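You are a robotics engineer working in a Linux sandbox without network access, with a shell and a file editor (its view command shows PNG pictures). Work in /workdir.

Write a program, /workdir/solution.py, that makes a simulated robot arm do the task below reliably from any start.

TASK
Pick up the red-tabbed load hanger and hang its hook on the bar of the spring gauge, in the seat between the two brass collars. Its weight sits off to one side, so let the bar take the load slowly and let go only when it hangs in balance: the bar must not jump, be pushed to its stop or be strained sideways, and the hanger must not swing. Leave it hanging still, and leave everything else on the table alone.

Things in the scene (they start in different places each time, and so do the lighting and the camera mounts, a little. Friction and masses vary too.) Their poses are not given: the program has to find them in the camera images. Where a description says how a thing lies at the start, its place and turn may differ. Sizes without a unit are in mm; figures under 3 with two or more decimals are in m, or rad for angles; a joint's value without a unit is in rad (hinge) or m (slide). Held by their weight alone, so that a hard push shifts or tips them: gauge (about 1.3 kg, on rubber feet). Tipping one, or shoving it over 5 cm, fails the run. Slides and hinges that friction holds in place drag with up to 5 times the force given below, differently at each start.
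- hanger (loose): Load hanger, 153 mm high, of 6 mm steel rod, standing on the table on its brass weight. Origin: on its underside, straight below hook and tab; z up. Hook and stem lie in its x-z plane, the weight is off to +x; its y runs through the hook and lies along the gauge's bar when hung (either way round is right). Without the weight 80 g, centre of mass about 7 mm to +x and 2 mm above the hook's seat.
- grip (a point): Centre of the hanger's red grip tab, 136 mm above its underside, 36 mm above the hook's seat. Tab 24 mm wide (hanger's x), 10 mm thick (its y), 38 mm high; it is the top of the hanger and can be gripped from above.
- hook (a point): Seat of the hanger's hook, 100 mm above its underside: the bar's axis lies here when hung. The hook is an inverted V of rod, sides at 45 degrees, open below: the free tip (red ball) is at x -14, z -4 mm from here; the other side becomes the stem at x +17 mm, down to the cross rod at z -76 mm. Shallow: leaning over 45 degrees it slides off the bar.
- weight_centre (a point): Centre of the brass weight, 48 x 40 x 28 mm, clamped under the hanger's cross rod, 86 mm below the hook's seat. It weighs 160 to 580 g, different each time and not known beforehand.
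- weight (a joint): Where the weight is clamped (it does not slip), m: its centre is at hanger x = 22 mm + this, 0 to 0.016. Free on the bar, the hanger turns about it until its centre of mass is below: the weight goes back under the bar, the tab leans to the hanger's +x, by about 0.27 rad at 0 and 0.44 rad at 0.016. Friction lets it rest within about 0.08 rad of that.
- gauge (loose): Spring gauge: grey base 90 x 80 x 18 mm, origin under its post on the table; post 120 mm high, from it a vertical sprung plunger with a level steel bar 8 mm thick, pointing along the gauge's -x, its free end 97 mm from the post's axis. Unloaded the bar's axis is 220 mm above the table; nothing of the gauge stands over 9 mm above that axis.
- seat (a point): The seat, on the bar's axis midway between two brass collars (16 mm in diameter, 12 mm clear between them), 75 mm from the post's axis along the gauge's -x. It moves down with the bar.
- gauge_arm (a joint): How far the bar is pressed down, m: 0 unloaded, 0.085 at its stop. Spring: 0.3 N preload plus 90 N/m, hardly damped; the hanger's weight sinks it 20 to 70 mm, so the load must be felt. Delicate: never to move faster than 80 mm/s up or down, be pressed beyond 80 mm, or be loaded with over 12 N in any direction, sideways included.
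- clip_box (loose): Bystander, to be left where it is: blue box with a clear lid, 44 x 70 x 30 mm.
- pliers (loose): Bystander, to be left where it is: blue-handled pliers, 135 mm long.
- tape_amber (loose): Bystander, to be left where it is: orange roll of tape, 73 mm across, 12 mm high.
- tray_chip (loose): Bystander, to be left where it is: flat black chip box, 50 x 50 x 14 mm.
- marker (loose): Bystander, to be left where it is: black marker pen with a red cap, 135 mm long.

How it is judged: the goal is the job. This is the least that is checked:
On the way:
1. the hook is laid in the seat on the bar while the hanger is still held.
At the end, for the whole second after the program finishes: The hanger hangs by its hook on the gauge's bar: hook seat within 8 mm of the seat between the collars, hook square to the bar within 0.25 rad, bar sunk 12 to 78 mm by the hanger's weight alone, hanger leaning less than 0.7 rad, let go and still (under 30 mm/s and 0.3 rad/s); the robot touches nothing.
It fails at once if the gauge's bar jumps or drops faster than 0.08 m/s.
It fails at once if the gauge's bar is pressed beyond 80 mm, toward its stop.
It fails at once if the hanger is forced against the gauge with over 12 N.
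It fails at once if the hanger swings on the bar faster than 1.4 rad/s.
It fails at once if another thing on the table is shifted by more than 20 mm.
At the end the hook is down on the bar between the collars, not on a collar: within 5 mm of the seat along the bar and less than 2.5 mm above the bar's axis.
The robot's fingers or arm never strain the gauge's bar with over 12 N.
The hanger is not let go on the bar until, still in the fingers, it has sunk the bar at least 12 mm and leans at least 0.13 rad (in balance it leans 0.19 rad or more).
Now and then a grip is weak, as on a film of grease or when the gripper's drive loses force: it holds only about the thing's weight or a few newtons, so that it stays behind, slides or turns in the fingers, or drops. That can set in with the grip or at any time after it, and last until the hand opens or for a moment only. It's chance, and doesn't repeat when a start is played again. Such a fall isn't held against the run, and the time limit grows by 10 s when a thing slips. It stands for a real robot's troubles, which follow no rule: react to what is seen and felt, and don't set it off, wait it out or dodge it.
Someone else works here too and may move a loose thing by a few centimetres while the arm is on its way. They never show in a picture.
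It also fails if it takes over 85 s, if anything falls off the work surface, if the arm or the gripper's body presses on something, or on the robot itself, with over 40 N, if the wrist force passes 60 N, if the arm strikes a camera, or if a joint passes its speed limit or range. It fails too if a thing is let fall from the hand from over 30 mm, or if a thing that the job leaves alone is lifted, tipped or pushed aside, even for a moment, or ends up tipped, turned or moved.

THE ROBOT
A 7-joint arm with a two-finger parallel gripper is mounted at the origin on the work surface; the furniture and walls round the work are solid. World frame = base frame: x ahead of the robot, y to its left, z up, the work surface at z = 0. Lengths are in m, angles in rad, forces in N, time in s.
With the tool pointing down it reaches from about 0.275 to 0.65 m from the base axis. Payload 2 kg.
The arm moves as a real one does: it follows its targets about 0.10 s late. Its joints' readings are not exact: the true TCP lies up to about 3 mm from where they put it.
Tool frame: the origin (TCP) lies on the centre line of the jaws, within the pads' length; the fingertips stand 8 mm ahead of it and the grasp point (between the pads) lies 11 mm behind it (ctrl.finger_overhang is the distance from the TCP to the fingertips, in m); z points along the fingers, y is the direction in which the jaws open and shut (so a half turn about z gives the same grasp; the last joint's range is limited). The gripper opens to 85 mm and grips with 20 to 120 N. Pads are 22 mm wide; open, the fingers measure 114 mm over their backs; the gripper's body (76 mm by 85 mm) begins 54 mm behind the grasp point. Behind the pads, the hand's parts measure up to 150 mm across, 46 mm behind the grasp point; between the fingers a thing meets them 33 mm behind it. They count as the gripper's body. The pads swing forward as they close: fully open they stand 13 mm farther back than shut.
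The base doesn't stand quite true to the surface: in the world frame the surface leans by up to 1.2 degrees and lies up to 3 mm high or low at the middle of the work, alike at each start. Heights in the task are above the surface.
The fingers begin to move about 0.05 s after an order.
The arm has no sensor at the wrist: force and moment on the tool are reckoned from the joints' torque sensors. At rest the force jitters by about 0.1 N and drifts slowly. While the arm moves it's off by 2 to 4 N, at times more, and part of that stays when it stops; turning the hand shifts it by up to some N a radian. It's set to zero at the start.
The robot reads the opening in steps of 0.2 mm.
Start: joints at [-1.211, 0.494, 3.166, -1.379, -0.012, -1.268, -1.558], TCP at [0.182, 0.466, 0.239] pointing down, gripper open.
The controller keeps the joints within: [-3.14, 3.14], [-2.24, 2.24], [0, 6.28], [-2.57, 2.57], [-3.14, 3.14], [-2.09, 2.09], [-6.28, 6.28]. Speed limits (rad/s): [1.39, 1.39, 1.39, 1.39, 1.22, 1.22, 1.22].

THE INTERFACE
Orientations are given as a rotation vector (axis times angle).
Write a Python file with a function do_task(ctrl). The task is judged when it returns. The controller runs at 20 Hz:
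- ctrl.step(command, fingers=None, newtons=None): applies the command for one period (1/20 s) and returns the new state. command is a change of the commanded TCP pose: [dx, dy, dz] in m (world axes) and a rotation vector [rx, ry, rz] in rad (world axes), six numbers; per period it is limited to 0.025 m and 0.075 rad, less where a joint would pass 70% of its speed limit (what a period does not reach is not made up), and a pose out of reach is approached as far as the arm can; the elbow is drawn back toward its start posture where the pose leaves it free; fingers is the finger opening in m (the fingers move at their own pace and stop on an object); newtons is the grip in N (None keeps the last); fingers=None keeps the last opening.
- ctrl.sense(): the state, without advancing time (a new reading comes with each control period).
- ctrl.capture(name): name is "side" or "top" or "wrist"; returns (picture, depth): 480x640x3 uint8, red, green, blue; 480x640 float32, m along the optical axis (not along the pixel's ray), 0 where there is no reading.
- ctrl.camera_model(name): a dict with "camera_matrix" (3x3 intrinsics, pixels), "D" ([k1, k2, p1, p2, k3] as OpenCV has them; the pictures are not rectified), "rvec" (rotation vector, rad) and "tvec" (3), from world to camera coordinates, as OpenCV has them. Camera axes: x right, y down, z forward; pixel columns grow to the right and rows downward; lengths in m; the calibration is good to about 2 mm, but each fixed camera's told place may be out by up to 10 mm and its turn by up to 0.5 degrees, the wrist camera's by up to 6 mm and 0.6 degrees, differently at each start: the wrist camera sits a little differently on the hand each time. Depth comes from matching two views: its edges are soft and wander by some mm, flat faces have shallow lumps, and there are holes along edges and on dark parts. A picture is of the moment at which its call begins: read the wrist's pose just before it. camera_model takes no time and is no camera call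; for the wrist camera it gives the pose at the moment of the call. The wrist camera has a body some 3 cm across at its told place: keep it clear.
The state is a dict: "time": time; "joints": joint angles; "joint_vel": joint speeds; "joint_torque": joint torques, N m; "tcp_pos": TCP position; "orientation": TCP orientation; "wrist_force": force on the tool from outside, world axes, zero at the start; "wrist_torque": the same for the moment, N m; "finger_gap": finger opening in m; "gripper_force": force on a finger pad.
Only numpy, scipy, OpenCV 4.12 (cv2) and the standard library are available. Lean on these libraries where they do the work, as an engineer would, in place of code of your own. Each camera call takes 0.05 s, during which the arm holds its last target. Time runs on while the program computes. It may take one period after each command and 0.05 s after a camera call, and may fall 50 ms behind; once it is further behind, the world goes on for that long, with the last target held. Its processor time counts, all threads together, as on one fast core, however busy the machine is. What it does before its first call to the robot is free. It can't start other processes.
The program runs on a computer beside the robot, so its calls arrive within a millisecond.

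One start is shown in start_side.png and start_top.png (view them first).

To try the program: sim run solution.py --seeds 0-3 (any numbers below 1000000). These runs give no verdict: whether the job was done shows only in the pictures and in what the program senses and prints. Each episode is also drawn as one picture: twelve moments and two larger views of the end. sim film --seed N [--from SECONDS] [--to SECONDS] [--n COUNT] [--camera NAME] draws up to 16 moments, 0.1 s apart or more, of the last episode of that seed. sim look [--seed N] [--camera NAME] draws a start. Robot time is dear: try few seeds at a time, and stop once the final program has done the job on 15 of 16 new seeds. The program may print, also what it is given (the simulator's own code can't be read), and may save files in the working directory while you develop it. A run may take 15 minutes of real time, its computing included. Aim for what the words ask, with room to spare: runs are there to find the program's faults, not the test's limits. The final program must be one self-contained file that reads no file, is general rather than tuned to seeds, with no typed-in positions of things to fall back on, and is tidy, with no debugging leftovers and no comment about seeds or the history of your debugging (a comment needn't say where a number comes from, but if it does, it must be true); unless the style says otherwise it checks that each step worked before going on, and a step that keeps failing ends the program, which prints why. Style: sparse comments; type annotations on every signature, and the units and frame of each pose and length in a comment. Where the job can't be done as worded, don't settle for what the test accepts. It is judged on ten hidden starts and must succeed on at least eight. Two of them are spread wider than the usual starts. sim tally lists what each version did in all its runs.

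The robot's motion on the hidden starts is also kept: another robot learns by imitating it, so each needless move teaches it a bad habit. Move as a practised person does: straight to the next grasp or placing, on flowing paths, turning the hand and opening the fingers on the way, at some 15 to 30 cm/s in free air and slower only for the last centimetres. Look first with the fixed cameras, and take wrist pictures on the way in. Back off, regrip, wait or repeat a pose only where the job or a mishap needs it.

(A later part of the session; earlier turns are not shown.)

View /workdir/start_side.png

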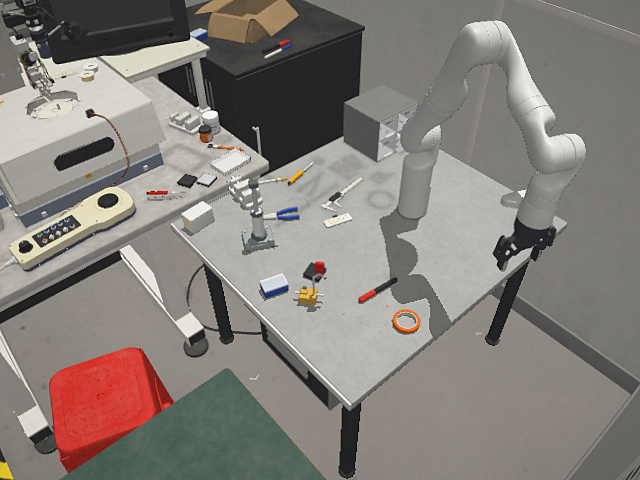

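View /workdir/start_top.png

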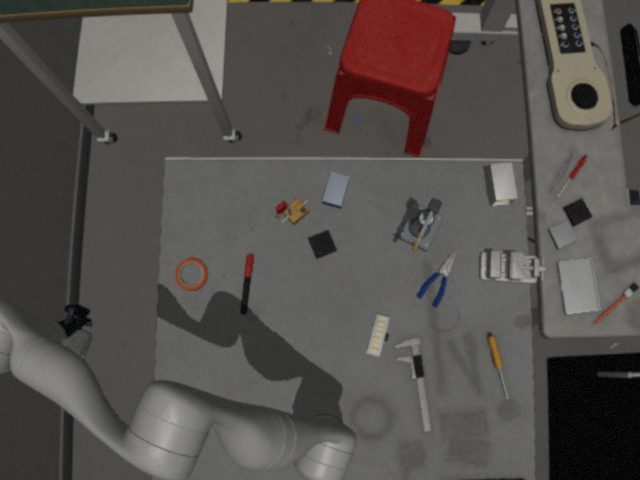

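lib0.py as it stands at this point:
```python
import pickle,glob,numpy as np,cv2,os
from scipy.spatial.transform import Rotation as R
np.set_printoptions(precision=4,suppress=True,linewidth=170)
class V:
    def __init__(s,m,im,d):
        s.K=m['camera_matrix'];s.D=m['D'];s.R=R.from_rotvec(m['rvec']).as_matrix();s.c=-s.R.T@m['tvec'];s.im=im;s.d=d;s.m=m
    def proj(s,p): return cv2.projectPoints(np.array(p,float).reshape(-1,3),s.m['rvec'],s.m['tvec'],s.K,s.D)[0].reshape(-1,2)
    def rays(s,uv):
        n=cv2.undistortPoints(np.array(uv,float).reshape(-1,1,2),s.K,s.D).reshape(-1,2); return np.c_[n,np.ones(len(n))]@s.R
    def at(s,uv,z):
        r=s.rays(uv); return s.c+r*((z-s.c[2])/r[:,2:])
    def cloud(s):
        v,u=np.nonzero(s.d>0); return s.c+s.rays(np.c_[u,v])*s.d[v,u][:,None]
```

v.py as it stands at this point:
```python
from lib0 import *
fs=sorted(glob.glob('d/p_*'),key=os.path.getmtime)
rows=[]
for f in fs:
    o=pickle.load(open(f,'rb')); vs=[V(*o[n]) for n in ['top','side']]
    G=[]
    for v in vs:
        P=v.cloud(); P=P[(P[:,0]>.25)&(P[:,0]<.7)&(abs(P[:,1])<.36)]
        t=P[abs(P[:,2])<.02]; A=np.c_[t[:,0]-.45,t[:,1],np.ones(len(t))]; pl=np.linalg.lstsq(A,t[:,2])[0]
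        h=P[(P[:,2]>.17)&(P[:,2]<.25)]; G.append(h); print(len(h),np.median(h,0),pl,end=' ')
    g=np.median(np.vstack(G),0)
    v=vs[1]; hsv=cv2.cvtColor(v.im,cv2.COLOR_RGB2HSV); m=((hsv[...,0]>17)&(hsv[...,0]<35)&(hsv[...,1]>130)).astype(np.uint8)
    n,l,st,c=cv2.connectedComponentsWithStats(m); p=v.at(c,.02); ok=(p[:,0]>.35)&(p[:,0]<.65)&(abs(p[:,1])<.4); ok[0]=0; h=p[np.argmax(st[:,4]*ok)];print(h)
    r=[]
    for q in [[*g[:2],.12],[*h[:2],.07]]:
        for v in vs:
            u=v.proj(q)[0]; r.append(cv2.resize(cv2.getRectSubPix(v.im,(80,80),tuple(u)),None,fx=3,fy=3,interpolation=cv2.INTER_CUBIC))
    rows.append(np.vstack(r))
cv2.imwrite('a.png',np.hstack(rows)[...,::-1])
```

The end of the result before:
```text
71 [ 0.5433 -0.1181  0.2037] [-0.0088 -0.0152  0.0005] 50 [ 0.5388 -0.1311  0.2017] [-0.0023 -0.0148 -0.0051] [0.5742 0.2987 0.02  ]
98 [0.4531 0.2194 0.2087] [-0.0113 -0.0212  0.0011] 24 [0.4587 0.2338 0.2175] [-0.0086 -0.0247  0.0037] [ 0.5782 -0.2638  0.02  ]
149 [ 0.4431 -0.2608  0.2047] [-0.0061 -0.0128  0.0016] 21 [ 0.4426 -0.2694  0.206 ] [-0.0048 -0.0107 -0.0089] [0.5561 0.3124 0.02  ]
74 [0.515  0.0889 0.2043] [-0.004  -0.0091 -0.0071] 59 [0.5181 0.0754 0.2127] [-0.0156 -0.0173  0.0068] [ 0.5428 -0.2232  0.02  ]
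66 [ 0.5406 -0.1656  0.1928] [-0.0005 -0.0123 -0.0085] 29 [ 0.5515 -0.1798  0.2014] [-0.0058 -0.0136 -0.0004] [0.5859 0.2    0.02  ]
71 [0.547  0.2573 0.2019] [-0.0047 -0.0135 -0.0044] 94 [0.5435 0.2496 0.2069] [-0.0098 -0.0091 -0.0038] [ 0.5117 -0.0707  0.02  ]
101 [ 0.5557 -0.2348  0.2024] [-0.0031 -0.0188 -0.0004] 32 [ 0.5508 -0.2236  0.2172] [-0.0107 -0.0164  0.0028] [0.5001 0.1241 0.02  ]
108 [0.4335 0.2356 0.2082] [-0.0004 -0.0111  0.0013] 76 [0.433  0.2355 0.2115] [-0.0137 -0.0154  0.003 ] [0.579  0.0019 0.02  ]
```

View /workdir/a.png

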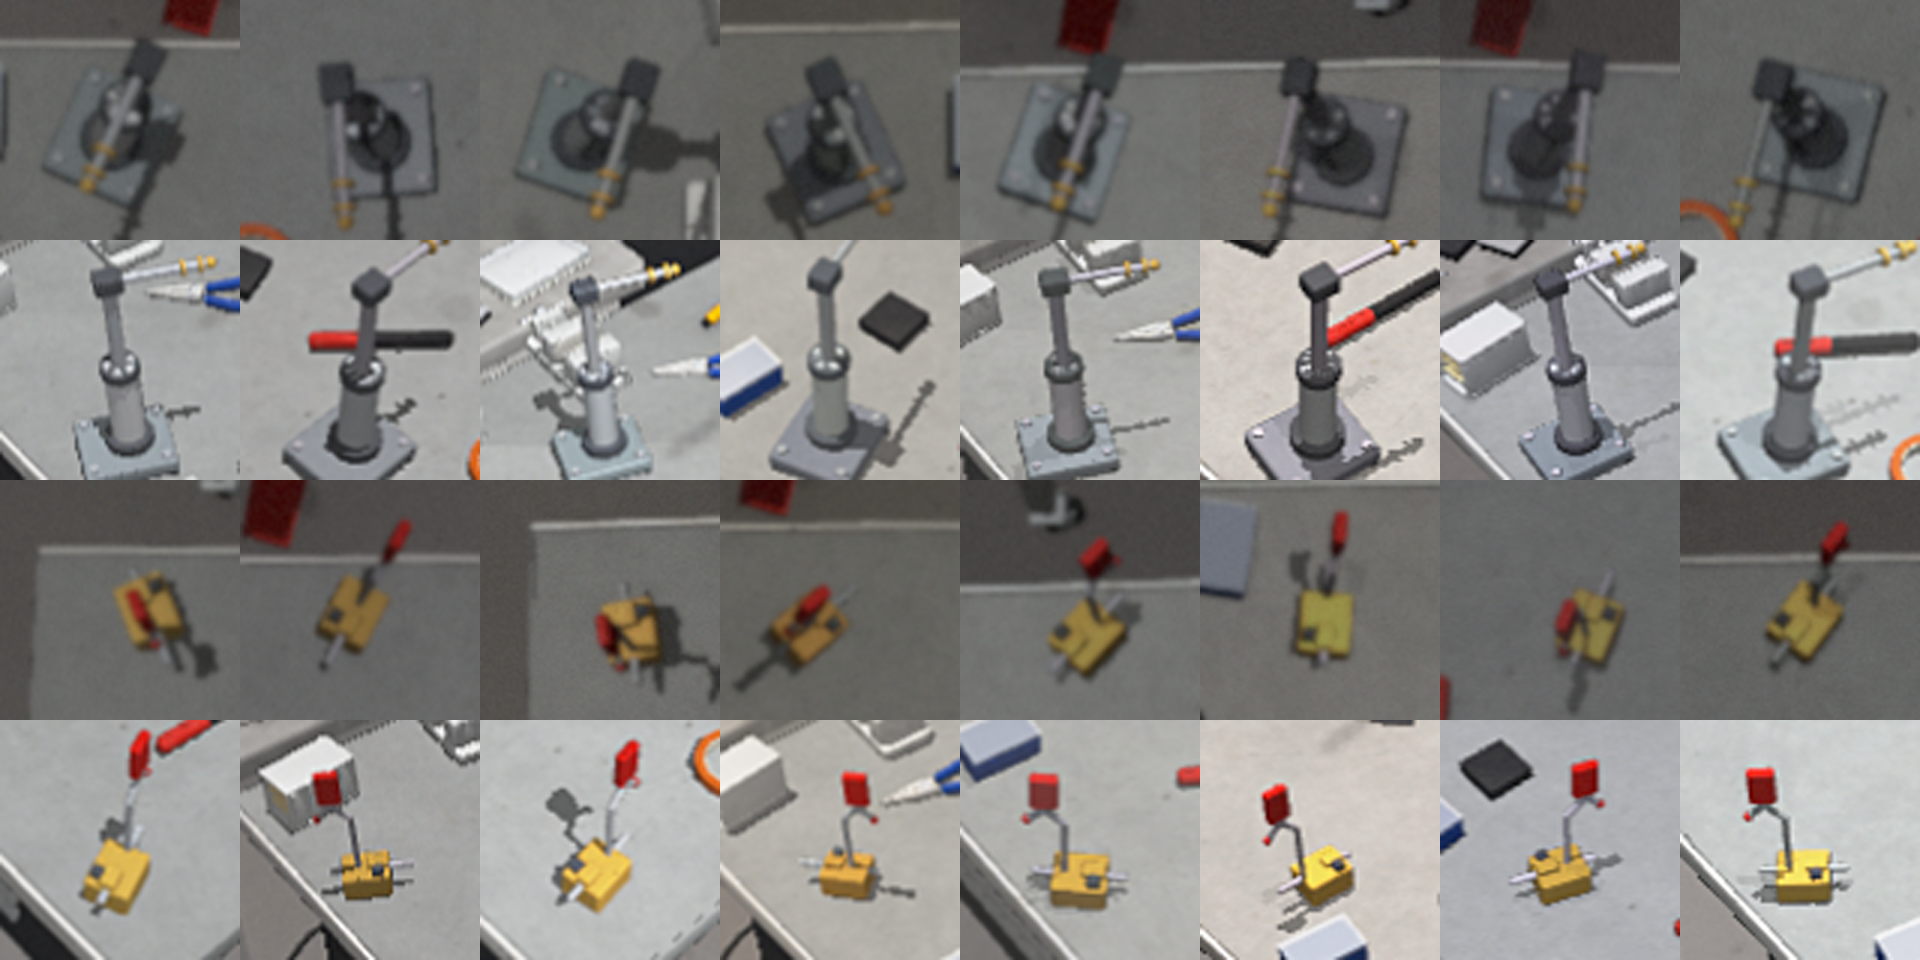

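```bash
cd /workdir; cat lib0.py > probe2.py; cat >> probe2.py <<'E'
def Rd(yaw,t=0): return R.from_euler('z',yaw)*R.from_euler('y',t)*R.from_euler('x',np.pi)
def do_task(ctrl):
    s=ctrl.sense(); L=[];I=[]; st={'p':s['tcp_pos'].copy(),'yaw':np.arctan2(*R.from_rotvec(s['orientation']).as_matrix()[1::-1,0]),'t':0.}
    def cap(n,tag):
        s=ctrl.sense(); m=ctrl.camera_model(n); im,d=ctrl.capture(n); I.append((tag,n,s,m,im,d)); return V(m,im,d)
    def go(p,yaw,t,T,tag):
        a=np.r_[st['p'],st['yaw'],st['t']]; b=np.r_[p,yaw,t]; n=int(T*20); q0=a
        for i in range(1,n+1):
            u=i/n; q=a+(b-a)*(u*u*(3-2*u)); s=ctrl.step(np.r_[q[:3]-q0[:3],(Rd(*q[3:])*Rd(*q0[3:]).inv()).as_rotvec()]); q0=q; L.append((tag,q,s))
        st.update(p=b[:3],yaw=yaw,t=t)
    def wait(T): go(st['p'],st['yaw'],st['t'],T,'wait')
    vs=[cap('top','c'),cap('side','c')]; cap('wrist','c')
    P=np.vstack([v.cloud() for v in vs]); g=np.median(P[(P[:,0]>.3)&(P[:,0]<.7)&(abs(P[:,1])<.36)&(P[:,2]>.17)&(P[:,2]<.25)],0)
    v=vs[1]; hsv=cv2.cvtColor(v.im,cv2.COLOR_RGB2HSV); m=((hsv[...,0]>17)&(hsv[...,0]<35)&(hsv[...,1]>130)).astype(np.uint8)
    n,l,sa,c=cv2.connectedComponentsWithStats(m); p=v.at(c,.016); ok=(p[:,0]>.35)&(p[:,0]<.65)&(abs(p[:,1])<.4); ok[0]=0; w=p[np.argmax(sa[:,4]*ok)]
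    m=(((hsv[...,0]<6)|(hsv[...,0]>170))&(hsv[...,1]>130)).astype(np.uint8); n,l,sa,c=cv2.connectedComponentsWithStats(m); p=v.at(c,.136); h=p[np.argmin(np.linalg.norm((p-w)[:,:2],axis=1)+(sa[:,4]<25))]
    yaw=np.arctan2(*(w-h)[1::-1]); yaw=(yaw+1.9)%(2*np.pi)-1.9; print(h,w,yaw,g)
    go([*h[:2],.29],yaw,0,7,'h'); wait(.4); cap('wrist','h')
    go([*h[:2],.23],yaw,0,.7,'h'); wait(.4); cap('wrist','h')
    go([*h[:2],.18],yaw,0,.7,'h'); wait(.4); cap('wrist','h')
    go([*h[:2],.13],yaw,0,1,'h'); wait(1); cap('wrist','h')
    go([*h[:2],.135],yaw,0,1,'h'); wait(1)
    go([*h[:2],.30],yaw,0,1.5,'h'); wait(1)
    ctrl.step(np.zeros(6),fingers=.01)
    y=np.pi/2; S=np.array([g[0]-.07,g[1],.275])
    go(S+[0,.07,0.01],y,0,4,'g'); wait(.4); cap('wrist','g')
    go(S+[0,.04,0],y,0,.7,'g'); wait(.4); cap('wrist','g')
    go(S+[0,.0,0],y,0,.7,'g'); wait(.4); cap('wrist','g')
    S=S-[.1,0,0]
    go(S,y,0,1,'g'); wait(1)
    go(S-[0,0,.04],y,0,2,'dn'); wait(1.5)
    go(S-[0,0,.04],y,.35,2,'tilt'); wait(1.5)
    go(S-[0,0,.07],y,.35,2,'dn'); wait(1.5)
    go(S-[0,0,.067],y,.35,1,'up'); wait(1.5)
    go(S-[0,0,.05],y,.35,1,'up'); wait(1.5)
    go(S-[0,0,.07],y,.35,1,'dn'); wait(3)
    pickle.dump((L,I),open('/workdir/d/q_%d.pkl'%(int(abs(vs[0].m['tvec'][0])*1e7)),'wb'))
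E
sim run probe2.py --seeds 0-2
cat > plot.py <<'E'
import cv2,numpy as np
C=[(0,0,220),(0,160,0),(220,0,0),(0,160,200),(200,0,200),(160,160,0),(0,0,0)]
def plot(t,Y,title='',w=1800,h=300,lim=None):
    Y=np.array(Y).reshape(len(t),-1); t=np.array(t); im=np.full((h,w,3),255,np.uint8); a,b=lim or (Y.min(),Y.max()+1e-9)
    X=lambda x:(60+(x-t.min())/(np.ptp(t))*(w-70)); Z=lambda y:h-20-(y-a)/(b-a)*(h-35)
    def ticks(a,b,n):
        s=10**np.floor(np.log10((b-a)/n)); s*=[k for k in(1,2,5,10) if (b-a)/(s*k)<=n][0]; return np.arange(np.ceil(a/s),b/s)*s
    for y in ticks(a,b,10): cv2.line(im,(60,int(Z(y))),(w,int(Z(y))),(220,)*3); cv2.putText(im,'%.4g'%y,(2,int(Z(y))+4),0,.4,0)
    for x in ticks(t.min(),t.max(),w//45): cv2.line(im,(int(X(x)),0),(int(X(x)),h-20),(220,)*3); cv2.putText(im,'%.4g'%x,(int(X(x))-8,h-5),0,.4,0)
    for k in range(Y.shape[1]): cv2.polylines(im,[np.int32(np.c_[X(t),Z(Y[:,k])])],False,C[k%7],1,cv2.LINE_AA)
    cv2.putText(im,title,(70,14),0,.5,0); return im
E
cat > v.py <<'E'
from lib0 import *; from plot import *
fs=sorted(glob.glob('d/q_*'))
P=[];A=[]
for f in fs:
    L,I=pickle.load(open(f,'rb')); t=[l[2]['time'] for l in L]; g=lambda k:np.array([l[2][k] for l in L])
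    P.append(plot(t,g('wrist_force'),f))
    A+=[i[4][...,::-1] for i in I[3:]]
P+=[plot(t,g('wrist_torque'),'tq'),plot(t,g('joint_vel'),'qd',lim=(-.1,.1))]
cv2.imwrite('b.png',np.vstack(P))
A=[A[i] for i in(0,2,3,4,5,6,8,9,12)]
cv2.imwrite('a.png',np.vstack([np.hstack(A[i:i+3]) for i in(0,3,6)]))
E
python3 v.py
```

View /workdir/a.png

View /workdir/b.png

```text
seed 0: ran (46.12 s, 0.07 s of it while the program computed)
  peaks (forces smoothed over 0.04 s; joint_speed as a share of its limit): {'wrist_N': 0.74, 'joint_speed': 0.54}
  printed:
    [0.5418 0.2839 0.136 ] [0.5724 0.2967 0.016 ] 0.3967884628713185 [ 0.546  -0.1234  0.2064]
seed 1: ran (46.11 s, 0.06 s of it while the program computed)
  peaks (forces smoothed over 0.04 s; joint_speed as a share of its limit): {'wrist_N': 0.73, 'joint_speed': 0.47}
  printed:
    [ 0.5247 -0.2092  0.136 ] [ 0.5406 -0.2267  0.016 ] -0.8332289863186362 [0.5153 0.088  0.2047]
seed 2: ran (46.12 s, 0.07 s of it while the program computed)
  peaks (forces smoothed over 0.04 s; joint_speed as a share of its limit): {'wrist_N': 0.74, 'joint_speed': 0.7}; upsets: ['hanger was moved 19 mm at 9.4 s']
  printed:
    [0.5243 0.3074 0.136 ] [0.5541 0.3107 0.016 ] 0.10981713388816328 [ 0.4397 -0.2626  0.2065]
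seed 0 drawn, picture: /workdir/pics/film_11_0.png
seed 1 drawn, picture: /workdir/pics/film_11_1.png
seed 2 drawn, picture: /workdir/pics/film_11_2.png
3 run
```

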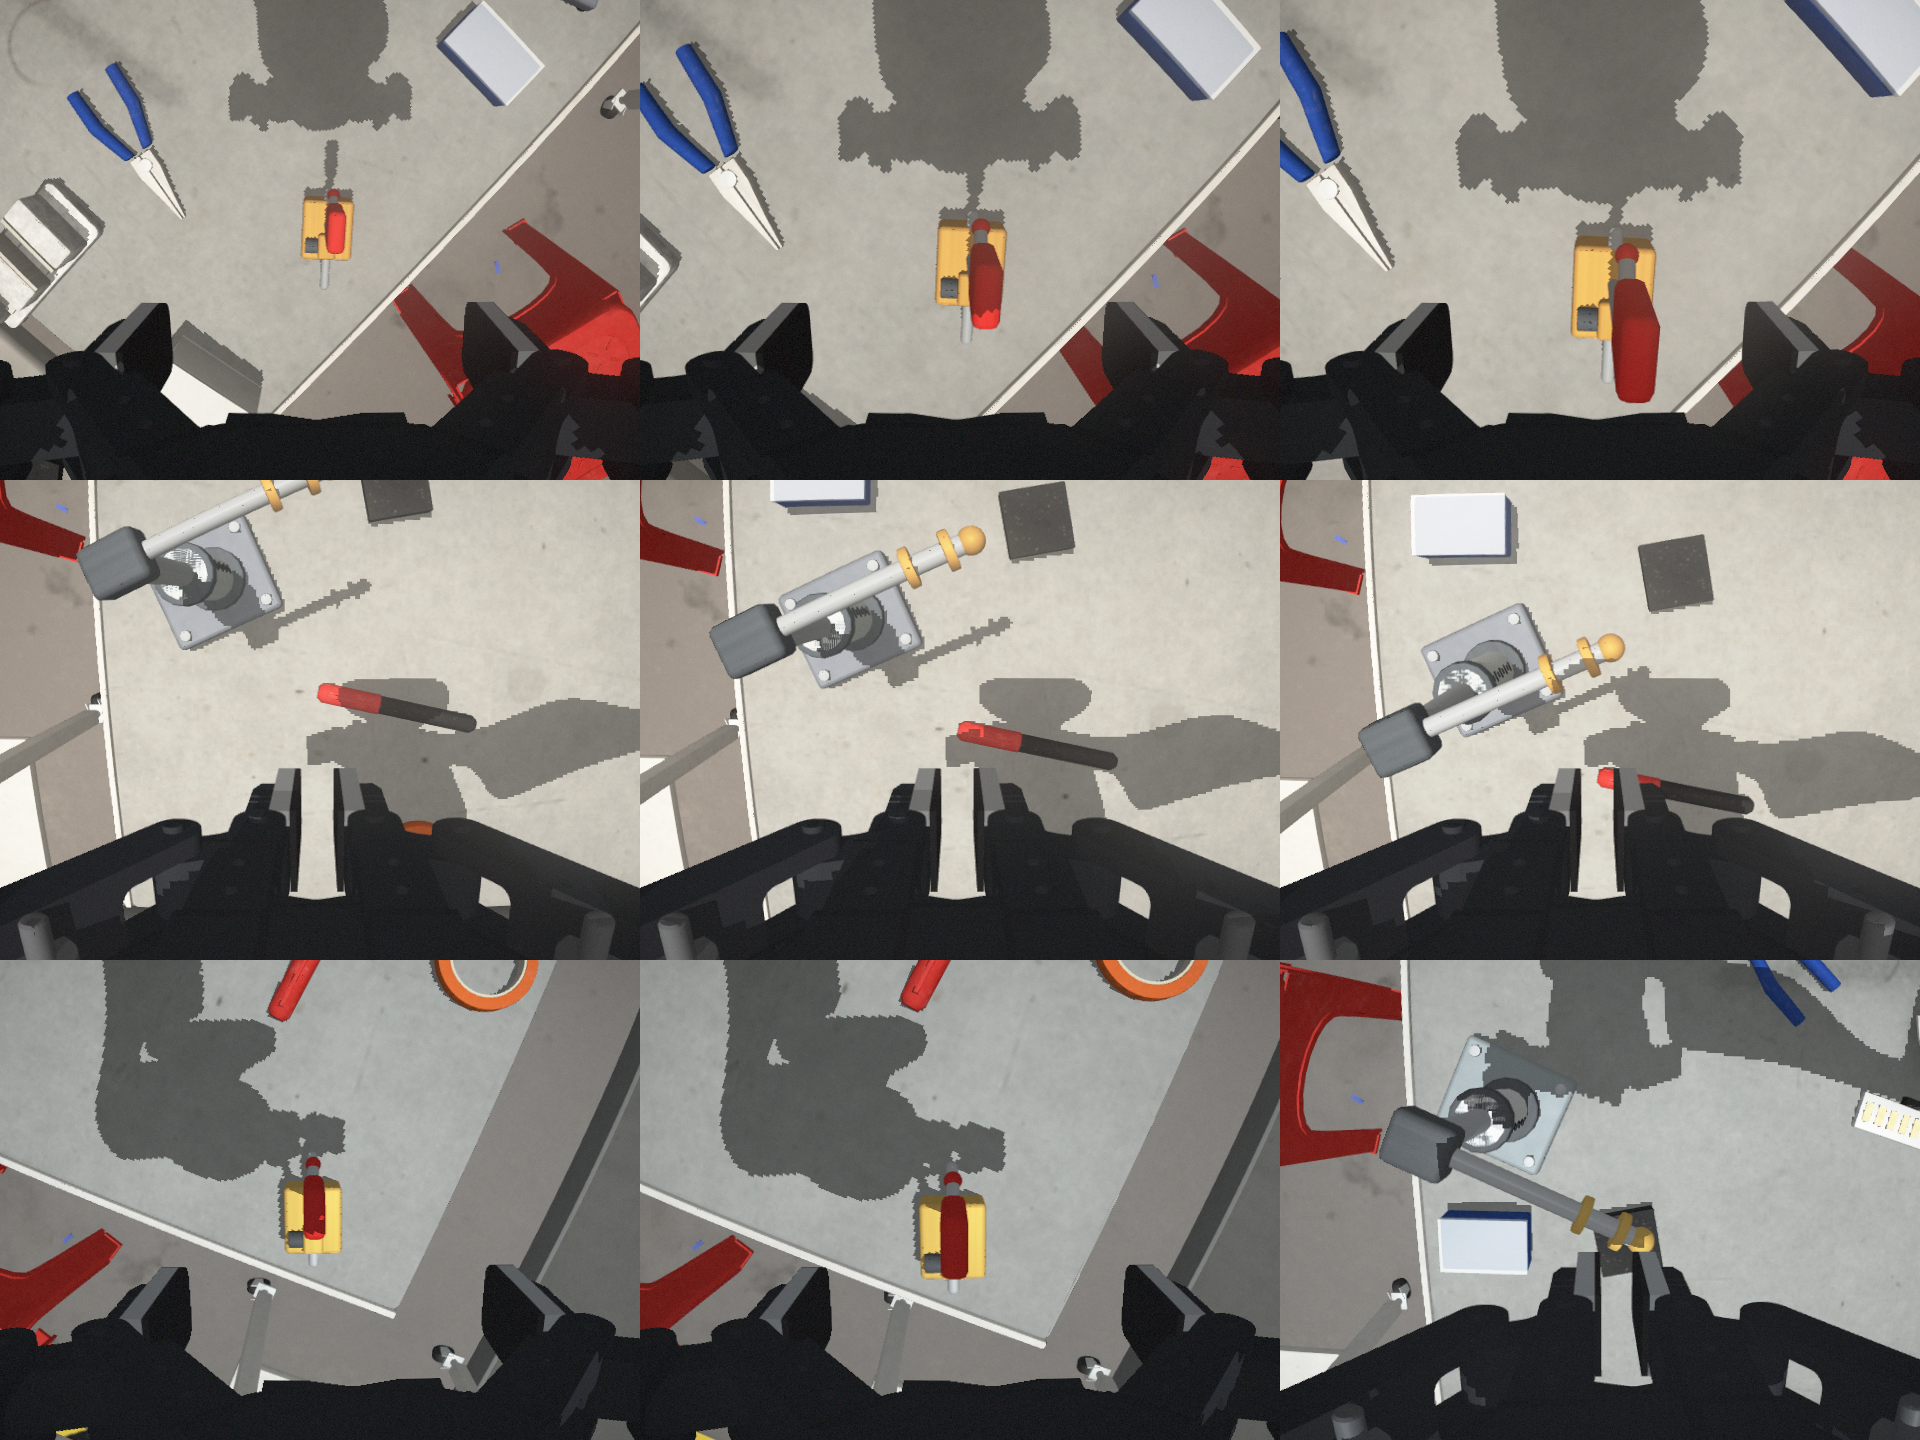

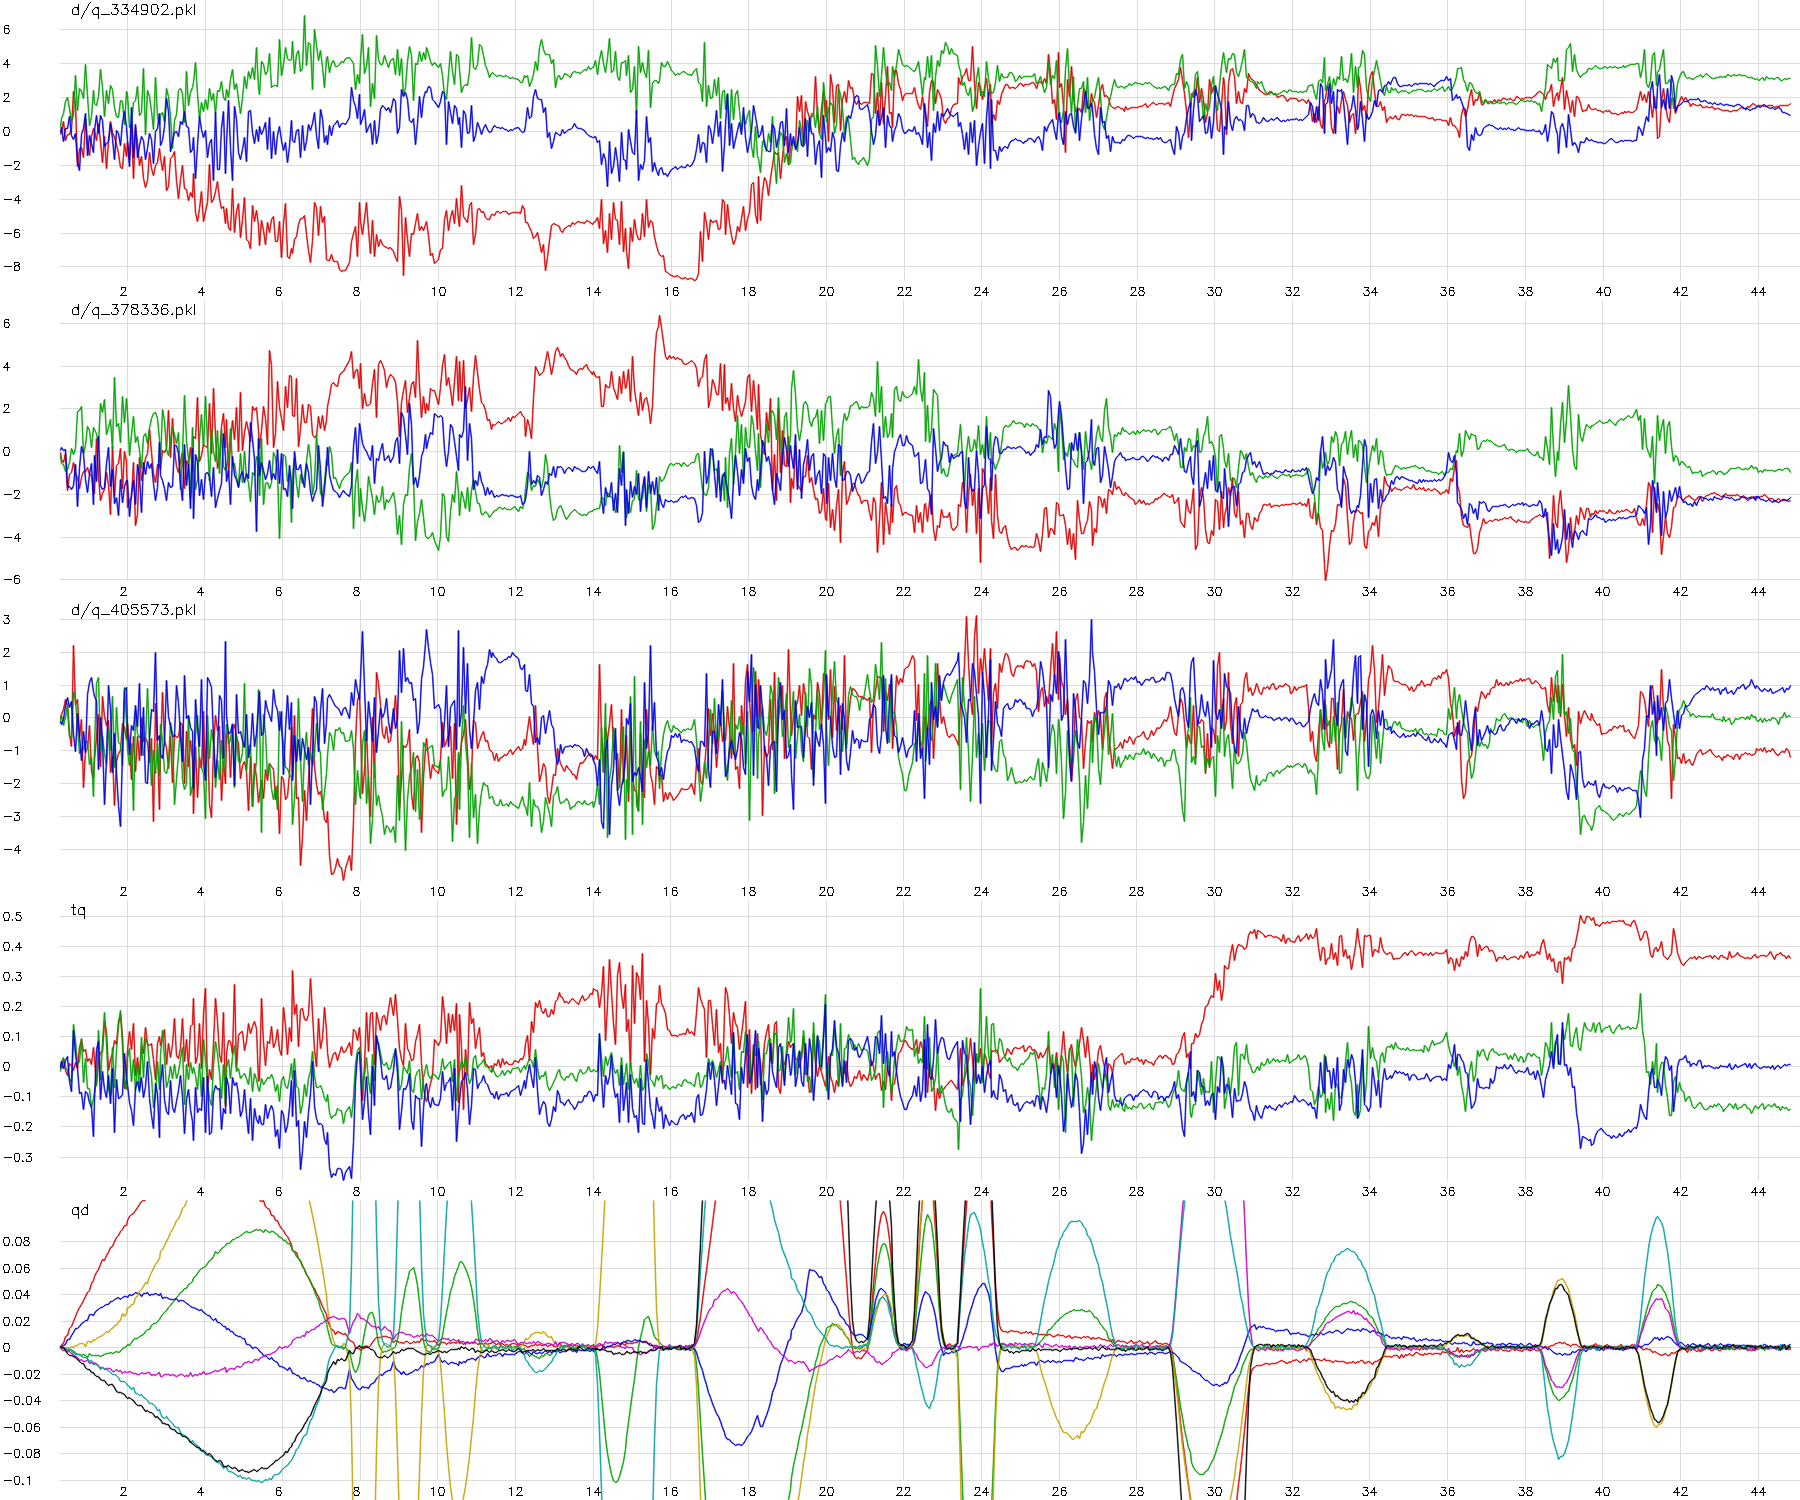

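```bash
cd /workdir; cat > kin.py <<'E'
from lib0 import *
O=[(0,0,.15643),(0,.005375,-.12838),(0,-.21038,-.006375),(0,.006375,-.21038),(0,-.20843,-.006375),(0,.00017505,-.10593),(0,-.10593,-.00017505)]
RX=[np.pi,np.pi/2,-np.pi/2,np.pi/2,-np.pi/2,np.pi/2,-np.pi/2]
def fk(q):
    p=np.zeros(3);M=np.eye(3);P=[];Ms=[]
    for o,a,x in zip(O,RX,q):
        p=p+M@o; M=M@R.from_euler('XZ',[a,x]).as_matrix(); P.append(p);Ms.append(M)
    return np.array(P),np.array(Ms)
def reg(q):
    P,M=fk(q); Y=np.zeros((7,21))
    for j in range(7):
        a=np.cross([0,0,1.],M[j][:,2])
        for i in range(j,7): Y[j,3*i:3*i+3]=a@M[i]
    return Y
E
cat > v.py <<'E'
from kin import *; from plot import *
fs=sorted(glob.glob('d/q_*'))
D=[]
for f in fs:
    L,I=pickle.load(open(f,'rb')); t=[l[2]['time'] for l in L]; g=lambda k:np.array([l[2][k] for l in L])
    q=g('joints')
    for i in(0,300,700):
        P,M=fk(q[i]); print(M[6].T@(L[i][2]['tcp_pos']-P[6]), L[i][2]['tcp_pos']-L[i][1][:3])
    D.append((t,np.array([reg(x) for x in q]),g('joint_torque')))
th=np.linalg.lstsq(np.vstack([d[1] for d in D]).reshape(-1,21),np.vstack([d[2] for d in D]).ravel(),rcond=1e-5)[0];print(th)
P=[plot(t,T-Y@th,lim=(-1,1),h=450) for t,Y,T in D]
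cv2.imwrite('b.png',np.vstack(P))
E
python3 v.py
```

View /workdir/b.png

```text
[ 0.     -0.     -0.2161] [-0.      0.0001 -0.    ]
[ 0.      0.     -0.2161] [ 0.0002 -0.0001 -0.0036]
[ 0.     -0.     -0.2161] [ 0. -0.  0.]
[ 0.     -0.     -0.2161] [-0.  0. -0.]
[ 0.      0.     -0.2161] [ 0.0002  0.0001 -0.0036]
[ 0.     -0.     -0.2161] [-0. -0.  0.]
[ 0.     -0.     -0.2161] [-0.  0. -0.]
[ 0.      0.     -0.2161] [ 0.0001  0.0001 -0.0036]
[-0.     -0.     -0.2161] [0.0051 0.0158 0.0005]
[ 0.     -0.     -0.     -0.7962 -9.8115  0.     -0.7072  0.5136 -9.8115 -1.9248 -4.4946 -0.5136  2.0318  0.0034 -4.4946  0.3512 -2.8261 -0.0034 -0.1707 -0.0571 -2.8261]
```

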